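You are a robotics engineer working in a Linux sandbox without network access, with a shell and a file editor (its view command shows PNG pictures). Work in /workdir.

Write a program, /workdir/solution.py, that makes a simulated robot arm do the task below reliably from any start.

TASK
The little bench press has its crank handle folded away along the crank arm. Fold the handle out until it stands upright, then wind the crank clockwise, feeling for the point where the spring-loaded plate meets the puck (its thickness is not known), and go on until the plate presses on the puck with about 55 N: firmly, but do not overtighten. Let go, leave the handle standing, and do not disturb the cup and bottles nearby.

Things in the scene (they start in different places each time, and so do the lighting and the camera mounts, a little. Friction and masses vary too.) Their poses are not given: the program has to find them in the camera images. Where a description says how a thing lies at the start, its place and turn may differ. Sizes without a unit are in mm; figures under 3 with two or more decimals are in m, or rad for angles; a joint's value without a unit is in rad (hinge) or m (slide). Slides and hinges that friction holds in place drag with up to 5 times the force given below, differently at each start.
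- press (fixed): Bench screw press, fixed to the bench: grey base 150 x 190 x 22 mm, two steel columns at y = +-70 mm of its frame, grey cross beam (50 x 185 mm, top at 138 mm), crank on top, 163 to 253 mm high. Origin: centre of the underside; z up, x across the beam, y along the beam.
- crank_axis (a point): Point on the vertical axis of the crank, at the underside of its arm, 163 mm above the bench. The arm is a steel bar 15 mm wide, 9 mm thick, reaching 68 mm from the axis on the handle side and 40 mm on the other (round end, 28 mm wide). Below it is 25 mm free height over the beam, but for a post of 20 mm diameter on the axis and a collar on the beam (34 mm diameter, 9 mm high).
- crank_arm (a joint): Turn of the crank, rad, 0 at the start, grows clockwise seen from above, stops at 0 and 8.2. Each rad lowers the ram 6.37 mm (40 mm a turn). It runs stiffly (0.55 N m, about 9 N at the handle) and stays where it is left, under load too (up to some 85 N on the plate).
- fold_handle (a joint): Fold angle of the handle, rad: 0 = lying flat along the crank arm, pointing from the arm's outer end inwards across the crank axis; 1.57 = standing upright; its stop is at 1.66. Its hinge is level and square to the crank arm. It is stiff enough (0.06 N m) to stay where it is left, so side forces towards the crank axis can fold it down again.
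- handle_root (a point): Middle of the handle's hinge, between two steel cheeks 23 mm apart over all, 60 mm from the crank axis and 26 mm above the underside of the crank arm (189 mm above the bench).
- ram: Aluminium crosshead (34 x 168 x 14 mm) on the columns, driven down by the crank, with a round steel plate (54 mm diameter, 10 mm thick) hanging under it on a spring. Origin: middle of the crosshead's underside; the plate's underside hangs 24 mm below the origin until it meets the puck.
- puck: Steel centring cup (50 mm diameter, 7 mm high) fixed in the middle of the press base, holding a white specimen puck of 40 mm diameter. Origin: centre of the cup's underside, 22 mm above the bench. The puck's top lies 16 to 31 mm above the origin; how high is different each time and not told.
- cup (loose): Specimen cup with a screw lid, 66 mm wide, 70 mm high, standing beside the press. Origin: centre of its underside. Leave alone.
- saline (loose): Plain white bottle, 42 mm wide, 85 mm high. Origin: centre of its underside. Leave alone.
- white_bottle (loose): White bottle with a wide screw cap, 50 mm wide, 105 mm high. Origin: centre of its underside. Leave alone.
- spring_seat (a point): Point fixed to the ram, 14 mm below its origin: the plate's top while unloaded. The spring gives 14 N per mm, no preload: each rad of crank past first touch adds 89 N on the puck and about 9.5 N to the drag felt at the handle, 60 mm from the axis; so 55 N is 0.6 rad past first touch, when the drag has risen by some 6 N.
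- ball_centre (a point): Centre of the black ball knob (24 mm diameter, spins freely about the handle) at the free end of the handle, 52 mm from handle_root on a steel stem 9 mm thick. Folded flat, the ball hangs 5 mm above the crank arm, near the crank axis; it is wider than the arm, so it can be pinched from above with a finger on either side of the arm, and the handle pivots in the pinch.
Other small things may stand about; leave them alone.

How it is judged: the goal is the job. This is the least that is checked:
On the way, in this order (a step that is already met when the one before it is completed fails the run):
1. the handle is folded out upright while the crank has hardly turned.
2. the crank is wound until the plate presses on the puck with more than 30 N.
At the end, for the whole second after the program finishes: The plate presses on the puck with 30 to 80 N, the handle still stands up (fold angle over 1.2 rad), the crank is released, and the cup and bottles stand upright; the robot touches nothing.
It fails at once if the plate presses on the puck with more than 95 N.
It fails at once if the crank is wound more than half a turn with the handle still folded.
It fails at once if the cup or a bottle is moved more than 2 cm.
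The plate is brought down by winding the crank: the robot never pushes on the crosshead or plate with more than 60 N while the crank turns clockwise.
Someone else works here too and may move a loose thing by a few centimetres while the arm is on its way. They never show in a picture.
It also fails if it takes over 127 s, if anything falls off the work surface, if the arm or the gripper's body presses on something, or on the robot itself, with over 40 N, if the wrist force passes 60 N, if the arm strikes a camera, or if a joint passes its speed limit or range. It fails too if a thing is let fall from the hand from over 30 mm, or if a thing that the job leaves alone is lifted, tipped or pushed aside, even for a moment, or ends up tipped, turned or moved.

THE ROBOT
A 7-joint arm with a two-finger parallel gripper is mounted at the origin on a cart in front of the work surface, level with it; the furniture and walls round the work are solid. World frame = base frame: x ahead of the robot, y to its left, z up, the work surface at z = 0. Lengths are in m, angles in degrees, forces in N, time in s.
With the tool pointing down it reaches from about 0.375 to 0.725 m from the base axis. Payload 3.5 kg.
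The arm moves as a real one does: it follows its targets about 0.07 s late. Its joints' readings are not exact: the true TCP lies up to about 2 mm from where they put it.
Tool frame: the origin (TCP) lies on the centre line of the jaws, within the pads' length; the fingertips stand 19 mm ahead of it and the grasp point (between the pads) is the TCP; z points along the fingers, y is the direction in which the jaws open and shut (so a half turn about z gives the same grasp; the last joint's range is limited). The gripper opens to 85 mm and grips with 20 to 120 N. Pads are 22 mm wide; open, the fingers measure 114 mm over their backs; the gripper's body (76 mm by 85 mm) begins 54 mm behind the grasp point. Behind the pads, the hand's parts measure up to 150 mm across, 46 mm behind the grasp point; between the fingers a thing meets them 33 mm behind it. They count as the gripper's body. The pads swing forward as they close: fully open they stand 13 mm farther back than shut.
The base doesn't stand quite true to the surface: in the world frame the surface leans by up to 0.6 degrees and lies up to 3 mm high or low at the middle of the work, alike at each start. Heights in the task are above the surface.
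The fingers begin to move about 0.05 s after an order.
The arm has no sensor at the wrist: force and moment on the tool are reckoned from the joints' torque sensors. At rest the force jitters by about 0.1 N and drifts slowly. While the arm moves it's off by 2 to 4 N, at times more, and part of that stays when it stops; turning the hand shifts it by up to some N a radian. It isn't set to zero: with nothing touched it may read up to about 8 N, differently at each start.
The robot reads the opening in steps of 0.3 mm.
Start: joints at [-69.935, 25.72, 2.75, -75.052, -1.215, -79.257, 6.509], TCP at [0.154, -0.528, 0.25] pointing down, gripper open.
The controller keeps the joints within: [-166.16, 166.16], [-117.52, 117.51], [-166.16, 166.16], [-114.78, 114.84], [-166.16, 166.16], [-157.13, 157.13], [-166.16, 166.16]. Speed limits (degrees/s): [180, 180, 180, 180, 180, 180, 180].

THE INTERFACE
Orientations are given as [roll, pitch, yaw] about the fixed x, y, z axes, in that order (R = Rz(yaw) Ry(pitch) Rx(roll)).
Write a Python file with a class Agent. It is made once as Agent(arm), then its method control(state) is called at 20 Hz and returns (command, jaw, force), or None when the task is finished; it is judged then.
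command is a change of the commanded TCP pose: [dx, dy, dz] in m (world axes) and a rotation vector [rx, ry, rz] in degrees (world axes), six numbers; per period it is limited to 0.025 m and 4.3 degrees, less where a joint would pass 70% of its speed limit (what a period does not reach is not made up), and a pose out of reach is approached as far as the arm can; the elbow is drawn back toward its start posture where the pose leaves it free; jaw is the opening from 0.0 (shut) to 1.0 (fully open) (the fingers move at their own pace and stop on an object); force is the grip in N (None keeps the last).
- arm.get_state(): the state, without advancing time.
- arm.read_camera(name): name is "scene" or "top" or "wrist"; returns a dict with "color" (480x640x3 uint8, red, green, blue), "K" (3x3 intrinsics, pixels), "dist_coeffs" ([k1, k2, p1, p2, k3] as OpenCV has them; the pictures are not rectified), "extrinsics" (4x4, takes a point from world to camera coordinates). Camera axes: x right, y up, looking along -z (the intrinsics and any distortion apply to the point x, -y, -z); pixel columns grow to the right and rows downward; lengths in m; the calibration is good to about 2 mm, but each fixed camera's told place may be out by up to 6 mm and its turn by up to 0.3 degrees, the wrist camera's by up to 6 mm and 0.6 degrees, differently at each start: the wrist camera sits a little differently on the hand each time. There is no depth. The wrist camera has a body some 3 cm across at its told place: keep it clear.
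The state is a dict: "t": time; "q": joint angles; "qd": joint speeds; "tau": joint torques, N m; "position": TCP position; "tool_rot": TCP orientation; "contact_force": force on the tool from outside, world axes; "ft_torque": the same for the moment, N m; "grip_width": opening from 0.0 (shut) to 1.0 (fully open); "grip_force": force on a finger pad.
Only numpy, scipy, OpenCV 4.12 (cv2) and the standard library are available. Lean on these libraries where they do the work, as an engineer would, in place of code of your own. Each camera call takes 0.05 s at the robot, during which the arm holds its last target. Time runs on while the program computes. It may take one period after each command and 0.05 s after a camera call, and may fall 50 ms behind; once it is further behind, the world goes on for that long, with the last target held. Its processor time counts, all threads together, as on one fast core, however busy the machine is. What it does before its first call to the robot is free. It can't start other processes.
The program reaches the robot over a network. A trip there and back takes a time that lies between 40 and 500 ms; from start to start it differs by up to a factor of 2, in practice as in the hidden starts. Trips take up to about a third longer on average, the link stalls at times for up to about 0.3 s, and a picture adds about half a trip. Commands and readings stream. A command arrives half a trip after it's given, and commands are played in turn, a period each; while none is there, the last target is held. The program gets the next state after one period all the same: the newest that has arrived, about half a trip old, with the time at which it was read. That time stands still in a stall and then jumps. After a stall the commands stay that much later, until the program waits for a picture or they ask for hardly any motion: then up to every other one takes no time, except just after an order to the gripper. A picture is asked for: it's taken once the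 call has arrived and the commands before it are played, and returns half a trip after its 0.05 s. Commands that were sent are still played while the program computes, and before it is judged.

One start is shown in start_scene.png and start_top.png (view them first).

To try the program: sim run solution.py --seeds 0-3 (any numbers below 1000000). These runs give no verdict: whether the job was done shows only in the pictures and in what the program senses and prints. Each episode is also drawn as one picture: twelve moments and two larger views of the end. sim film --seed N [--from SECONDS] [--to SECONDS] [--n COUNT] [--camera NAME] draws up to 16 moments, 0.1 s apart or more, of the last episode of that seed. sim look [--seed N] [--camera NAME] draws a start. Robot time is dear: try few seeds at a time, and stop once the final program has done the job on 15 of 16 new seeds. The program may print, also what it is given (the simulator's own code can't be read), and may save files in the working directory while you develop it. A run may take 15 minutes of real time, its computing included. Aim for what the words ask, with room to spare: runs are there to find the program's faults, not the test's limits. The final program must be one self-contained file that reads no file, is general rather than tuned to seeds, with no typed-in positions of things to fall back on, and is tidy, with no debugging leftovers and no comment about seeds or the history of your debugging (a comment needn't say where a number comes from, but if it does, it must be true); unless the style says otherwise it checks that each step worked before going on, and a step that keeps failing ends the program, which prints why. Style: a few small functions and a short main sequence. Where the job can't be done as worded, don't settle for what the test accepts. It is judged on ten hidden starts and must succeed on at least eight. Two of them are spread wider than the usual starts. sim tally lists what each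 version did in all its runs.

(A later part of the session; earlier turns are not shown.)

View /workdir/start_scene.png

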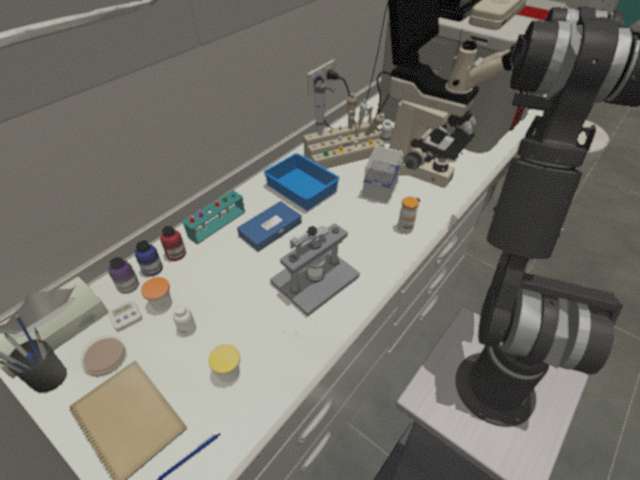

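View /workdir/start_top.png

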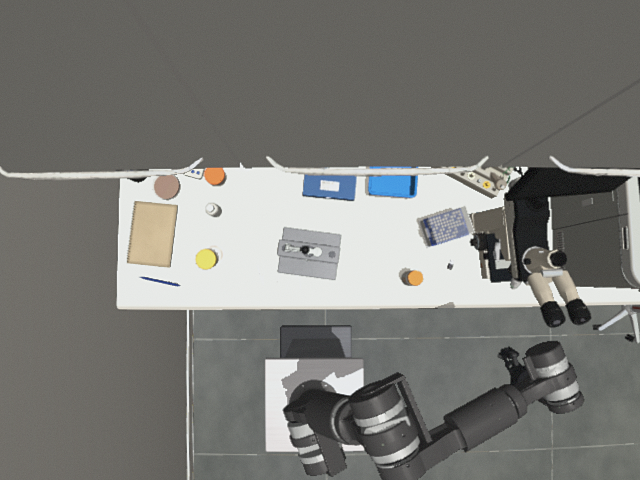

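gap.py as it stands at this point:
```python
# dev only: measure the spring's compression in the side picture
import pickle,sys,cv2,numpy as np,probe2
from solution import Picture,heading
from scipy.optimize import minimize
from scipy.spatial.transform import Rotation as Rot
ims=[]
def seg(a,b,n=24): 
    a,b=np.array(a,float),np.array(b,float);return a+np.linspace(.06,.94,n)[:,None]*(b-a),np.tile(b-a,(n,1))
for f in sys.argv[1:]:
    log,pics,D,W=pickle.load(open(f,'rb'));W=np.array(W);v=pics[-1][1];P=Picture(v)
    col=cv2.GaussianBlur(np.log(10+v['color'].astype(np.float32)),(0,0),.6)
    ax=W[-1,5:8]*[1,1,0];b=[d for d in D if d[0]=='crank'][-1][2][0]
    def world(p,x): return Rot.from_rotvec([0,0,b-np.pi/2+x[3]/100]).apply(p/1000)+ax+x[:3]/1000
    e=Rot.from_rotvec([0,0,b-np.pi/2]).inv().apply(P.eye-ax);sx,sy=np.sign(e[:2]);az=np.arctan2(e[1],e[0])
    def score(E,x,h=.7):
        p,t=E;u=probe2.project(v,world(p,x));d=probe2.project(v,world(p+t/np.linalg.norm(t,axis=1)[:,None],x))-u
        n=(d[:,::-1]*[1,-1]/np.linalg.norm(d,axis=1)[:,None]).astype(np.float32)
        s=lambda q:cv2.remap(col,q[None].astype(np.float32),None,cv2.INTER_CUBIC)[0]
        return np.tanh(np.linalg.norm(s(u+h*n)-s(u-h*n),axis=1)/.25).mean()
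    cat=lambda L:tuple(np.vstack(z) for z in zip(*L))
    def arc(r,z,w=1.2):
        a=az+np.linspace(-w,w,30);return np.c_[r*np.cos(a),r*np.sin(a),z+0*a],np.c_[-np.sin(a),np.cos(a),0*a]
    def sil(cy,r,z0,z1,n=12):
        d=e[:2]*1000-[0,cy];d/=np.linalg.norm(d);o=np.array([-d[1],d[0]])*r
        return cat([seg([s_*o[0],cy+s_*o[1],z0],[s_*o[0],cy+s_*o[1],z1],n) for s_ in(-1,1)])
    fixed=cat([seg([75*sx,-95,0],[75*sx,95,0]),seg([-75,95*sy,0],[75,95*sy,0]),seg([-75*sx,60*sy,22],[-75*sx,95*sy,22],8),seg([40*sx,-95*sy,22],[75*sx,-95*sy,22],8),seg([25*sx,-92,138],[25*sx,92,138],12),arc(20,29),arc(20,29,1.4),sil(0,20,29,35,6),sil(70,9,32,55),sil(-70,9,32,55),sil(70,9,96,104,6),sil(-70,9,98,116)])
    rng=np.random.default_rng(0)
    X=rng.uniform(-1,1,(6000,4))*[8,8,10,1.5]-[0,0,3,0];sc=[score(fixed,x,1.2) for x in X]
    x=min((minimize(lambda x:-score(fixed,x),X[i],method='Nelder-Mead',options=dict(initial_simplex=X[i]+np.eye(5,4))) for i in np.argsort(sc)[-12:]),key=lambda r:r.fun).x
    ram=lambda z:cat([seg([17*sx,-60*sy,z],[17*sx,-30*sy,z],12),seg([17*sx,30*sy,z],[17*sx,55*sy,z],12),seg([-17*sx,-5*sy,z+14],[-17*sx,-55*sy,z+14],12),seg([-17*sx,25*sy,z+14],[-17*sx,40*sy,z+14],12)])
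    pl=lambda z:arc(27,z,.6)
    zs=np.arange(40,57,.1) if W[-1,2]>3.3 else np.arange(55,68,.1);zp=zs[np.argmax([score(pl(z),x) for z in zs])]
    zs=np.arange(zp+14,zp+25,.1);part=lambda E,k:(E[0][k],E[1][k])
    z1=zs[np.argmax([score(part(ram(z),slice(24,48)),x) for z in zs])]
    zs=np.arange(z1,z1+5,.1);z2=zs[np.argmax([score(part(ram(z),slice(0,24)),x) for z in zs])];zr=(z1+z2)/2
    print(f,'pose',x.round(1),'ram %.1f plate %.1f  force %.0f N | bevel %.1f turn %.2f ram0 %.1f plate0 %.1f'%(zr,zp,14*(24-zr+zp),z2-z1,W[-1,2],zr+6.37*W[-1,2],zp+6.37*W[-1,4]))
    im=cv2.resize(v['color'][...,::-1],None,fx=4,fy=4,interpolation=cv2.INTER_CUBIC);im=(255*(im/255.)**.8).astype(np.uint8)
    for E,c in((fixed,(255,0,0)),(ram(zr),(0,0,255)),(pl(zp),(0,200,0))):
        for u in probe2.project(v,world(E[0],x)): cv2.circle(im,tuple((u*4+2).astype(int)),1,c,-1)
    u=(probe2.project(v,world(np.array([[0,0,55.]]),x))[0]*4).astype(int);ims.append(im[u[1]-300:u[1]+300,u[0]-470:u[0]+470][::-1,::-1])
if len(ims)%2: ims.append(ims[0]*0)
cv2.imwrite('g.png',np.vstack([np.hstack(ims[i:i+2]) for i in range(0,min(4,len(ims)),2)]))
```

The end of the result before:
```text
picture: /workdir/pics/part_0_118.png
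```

```bash
cd /workdir; python3 - <<'E'
s=open('gap.py').read()
s=s.replace("zs=np.arange(40,57,.1) if W[-1,2]>3.3 else np.arange(55,68,.1);","zs=104.6-6.37*W[-1,2]-np.arange(15.5,26,.1);")
open('gap.py','w').write(s)
E
python3 gap.py data/u_*; mkdir -p old; mv data/u_* old/
```

View /workdir/pics/part_0_118.png

```text
data/u_408_122.pkl pose [ 7.2  4.8 -9.6 -1.8] ram 62.9 plate 42.9  force 56 N | bevel 2.2 turn 6.56 ram0 104.7 plate0 80.9
data/u_503_-200.pkl pose [ -2.5  -9.  -15.2  -3.2] ram 63.0 plate 42.7  force 52 N | bevel 3.1 turn 6.62 ram0 105.2 plate0 81.1
data/u_584_204.pkl pose [-2.4 -2.5 -6.2  0.8] ram 72.5 plate 52.9  force 61 N | bevel 3.9 turn 5.16 ram0 105.4 plate0 82.0
data/u_614_122.pkl pose [-1.  -8.  -9.4 -2.2] ram 69.9 plate 49.5  force 50 N | bevel 2.9 turn 5.45 ram0 104.7 plate0 80.4
```

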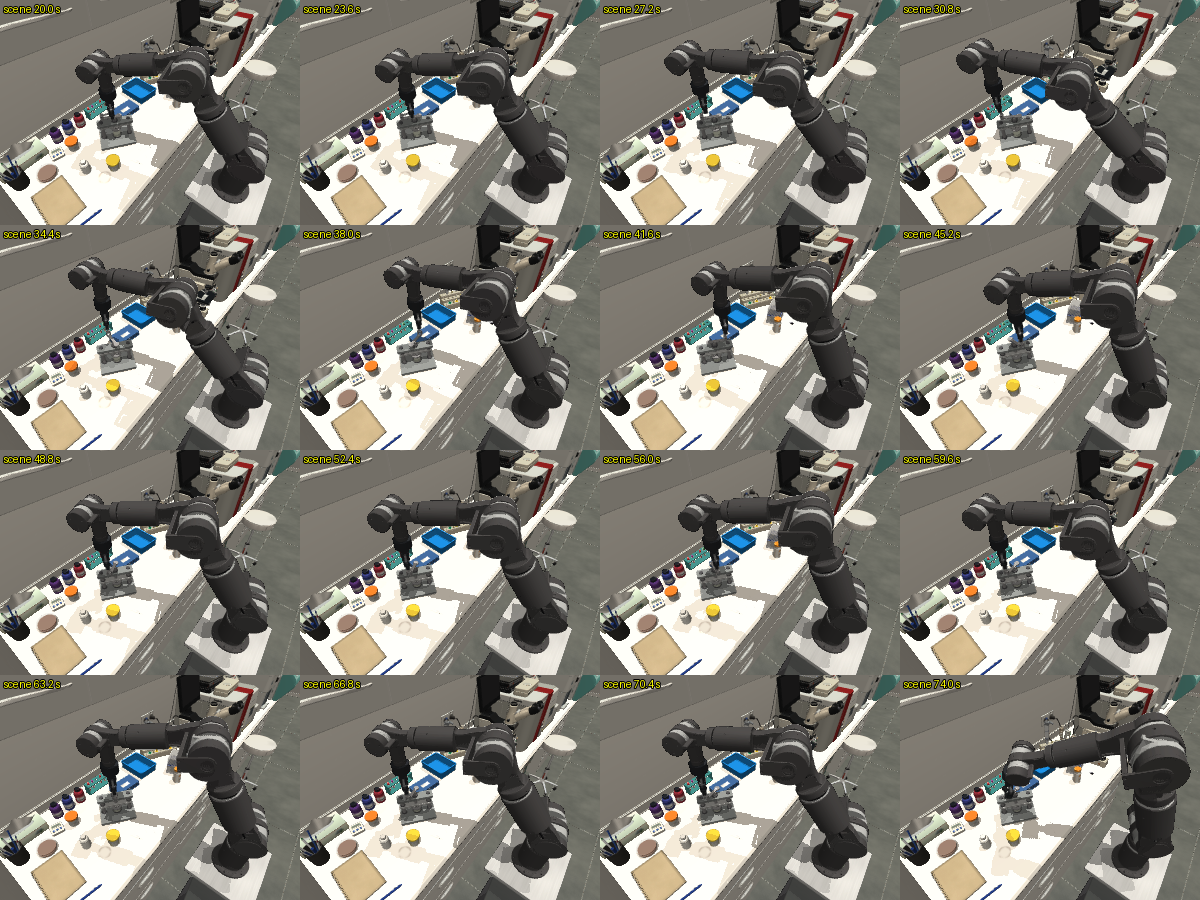

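```bash
cd /workdir; md5sum solution.py; sim run dev.py --seeds 2000-2007 > a.log; grep -v "drawn" a.log | cut -c1-230; python3 gap.py data/u_*
```

```text
3d3847331a758321cdaa5d0191ee07c0  solution.py
seed 2000: ran (40.95 s, 0.16 s of it while the program computed)
  peaks (forces smoothed over 0.04 s; joint_speed as a share of its limit): {'wrist_N': 3.48, 'joint_speed': 0.39}
  printed:
    Stopped: the handle could not be measured and pinched
    ('spot', array([0.45 , 0.138, 0.189]))
    data/u_450_138.pkl
seed 2001: ran (83.09 s, 0.65 s of it while the program computed)
  peaks (forces smoothed over 0.04 s; joint_speed as a share of its limit): {'wrist_N': 18.08, 'joint_speed': 0.49}
  printed:
    Plate met the puck at 4.60 rad (felt on 3 passes); wound to 5.20 rad.
    job done at 74.175
    ('spot', array([0.5144, 0.0314, 0.209 ])) ('crank', None, array([ 1.9321,  0.1329, -0.0041])) ('pass', 49, 4.64) ('pass', 59, 4.64) ('pass', 69, 4.6)
    turn0 -0.005 max turn 5.28 maxgrip 25.0 slack [-0.0007 -0.0029  0.0004]
    data/u_514_31.pkl
seed 2002: ran (84.89 s, 0.63 s of it while the program computed)
  peaks (forces smoothed over 0.04 s; joint_speed as a share of its limit): {'wrist_N': 15.63, 'joint_speed': 0.4}
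  printed:
    Plate met the puck at 4.83 rad (felt on 3 passes); wound to 5.43 rad.
    job done at 74.7083
    ('spot', array([0.6065, 0.2338, 0.209 ])) ('crank', None, array([ 0.9892,  0.124 , -0.0043])) ('pass', 51, 4.82) ('pass', 60, 4.84) ('pass', 69, 4.83)
    turn0 -0.003 max turn 5.47 maxgrip 25.0 slack [ 0.0007 -0.0013  0.002 ]
    data/u_606_233.pkl
seed 2003: ran (90.52 s, 0.65 s of it while the program computed)
  peaks (forces smoothed over 0.04 s; joint_speed as a share of its limit): {'wrist_N': 17.94, 'joint_speed': 0.39}
  printed:
    Plate met the puck at 5.30 rad (felt on 3 passes); wound to 5.90 rad.
    job done at 79.2833
    ('spot', array([0.5488, 0.1309, 0.199 ])) ('crank', None, array([ 2.4777,  0.0236, -0.0092])) ('pass', 54, 5.16) ('pass', 64, 5.28) ('pass', 74, 5.3)
    turn0 -0.003 max turn 5.93 maxgrip 25.0 slack [-0.0007 -0.003   0.0011]
    data/u_548_130.pkl
seed 2004: ran (81.46 s, 0.6 s of it while the program computed)
  peaks (forces smoothed over 0.04 s; joint_speed as a share of its limit): {'wrist_N': 19.34, 'joint_speed': 0.7}
  printed:
    Plate met the puck at 4.17 rad (felt on 3 passes); wound to 4.76 rad.
    job done at 72.6667
    ('spot', array([ 0.4574, -0.1253,  0.199 ])) ('crank', None, array([ 1.6536,  0.123 , -0.0109])) ('pass', 48, 4.36) ('pass', 57, 4.17) ('pass', 68, 4.17)
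    turn0 -0.008 max turn 4.98 maxgrip 25.0 slack [-0.0007  0.0003  0.002 ]
    data/u_457_-125.pkl
seed 2005: ran (84.81 s, 0.63 s of it while the program computed)
  peaks (forces smoothed over 0.04 s; joint_speed as a share of its limit): {'wrist_N': 16.22, 'joint_speed': 0.39}
  printed:
    Plate met the puck at 4.06 rad (felt on 3 passes); wound to 4.66 rad.
    job done at 73.4833
    ('spot', array([ 0.49 , -0.044,  0.189])) ('crank', None, array([ 2.307 ,  0.0792, -0.0052])) ('pass', 49, 4.07) ('pass', 59, 4.06) ('pass', 69, 4.06)
    turn0 -0.010 max turn 4.71 maxgrip 25.0 slack [ 0.0029 -0.0008  0.0011]
    data/u_490_-43.pkl
seed 2006: ran (81.96 s, 0.67 s of it while the program computed)
  peaks (forces smoothed over 0.04 s; joint_speed as a share of its limit): {'wrist_N': 18.48, 'joint_speed': 0.7}
  printed:
    Plate met the puck at 4.81 rad (felt on 3 passes); wound to 5.41 rad.
    job done at 72.5417
    ('spot', array([0.5459, 0.1256, 0.209 ])) ('crank', None, array([ 1.7484,  0.2419, -0.0052])) ('pass', 49, 4.82) ('pass', 58, 4.82) ('pass', 68, 4.81)
    turn0 -0.001 max turn 5.47 maxgrip 25.0 slack [-0.0018 -0.0009  0.0009]
    data/u_545_125.pkl
seed 2007: ran (82.53 s, 0.65 s of it while the program computed)
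  peaks (forces smoothed over 0.04 s; joint_speed as a share of its limit): {'wrist_N': 20.16, 'joint_speed': 0.58}
  printed:
    Plate met the puck at 5.37 rad (felt on 3 passes); wound to 5.97 rad.
    job done at 73.1083
    ('spot', array([ 0.4575, -0.0438,  0.199 ])) ('crank', None, array([ 1.2788,  0.2053, -0.0061])) ('pass', 50, 5.36) ('pass', 59, 5.38) ('pass', 68, 5.37)
    turn0 -0.003 max turn 6.02 maxgrip 25.0 slack [-0.0018 -0.0019  0.0034]
    data/u_457_-43.pkl
8 run
Traceback (most recent call last):
  File "/workdir/gap.py", line 12, in <module>
    ax=W[-1,5:8]*[1,1,0];b=[d for d in D if d[0]=='crank'][-1][2][0]
       ~^^^^^^^^
IndexError: too many indices for array: array is 1-dimensional, but 2 were indexed
```

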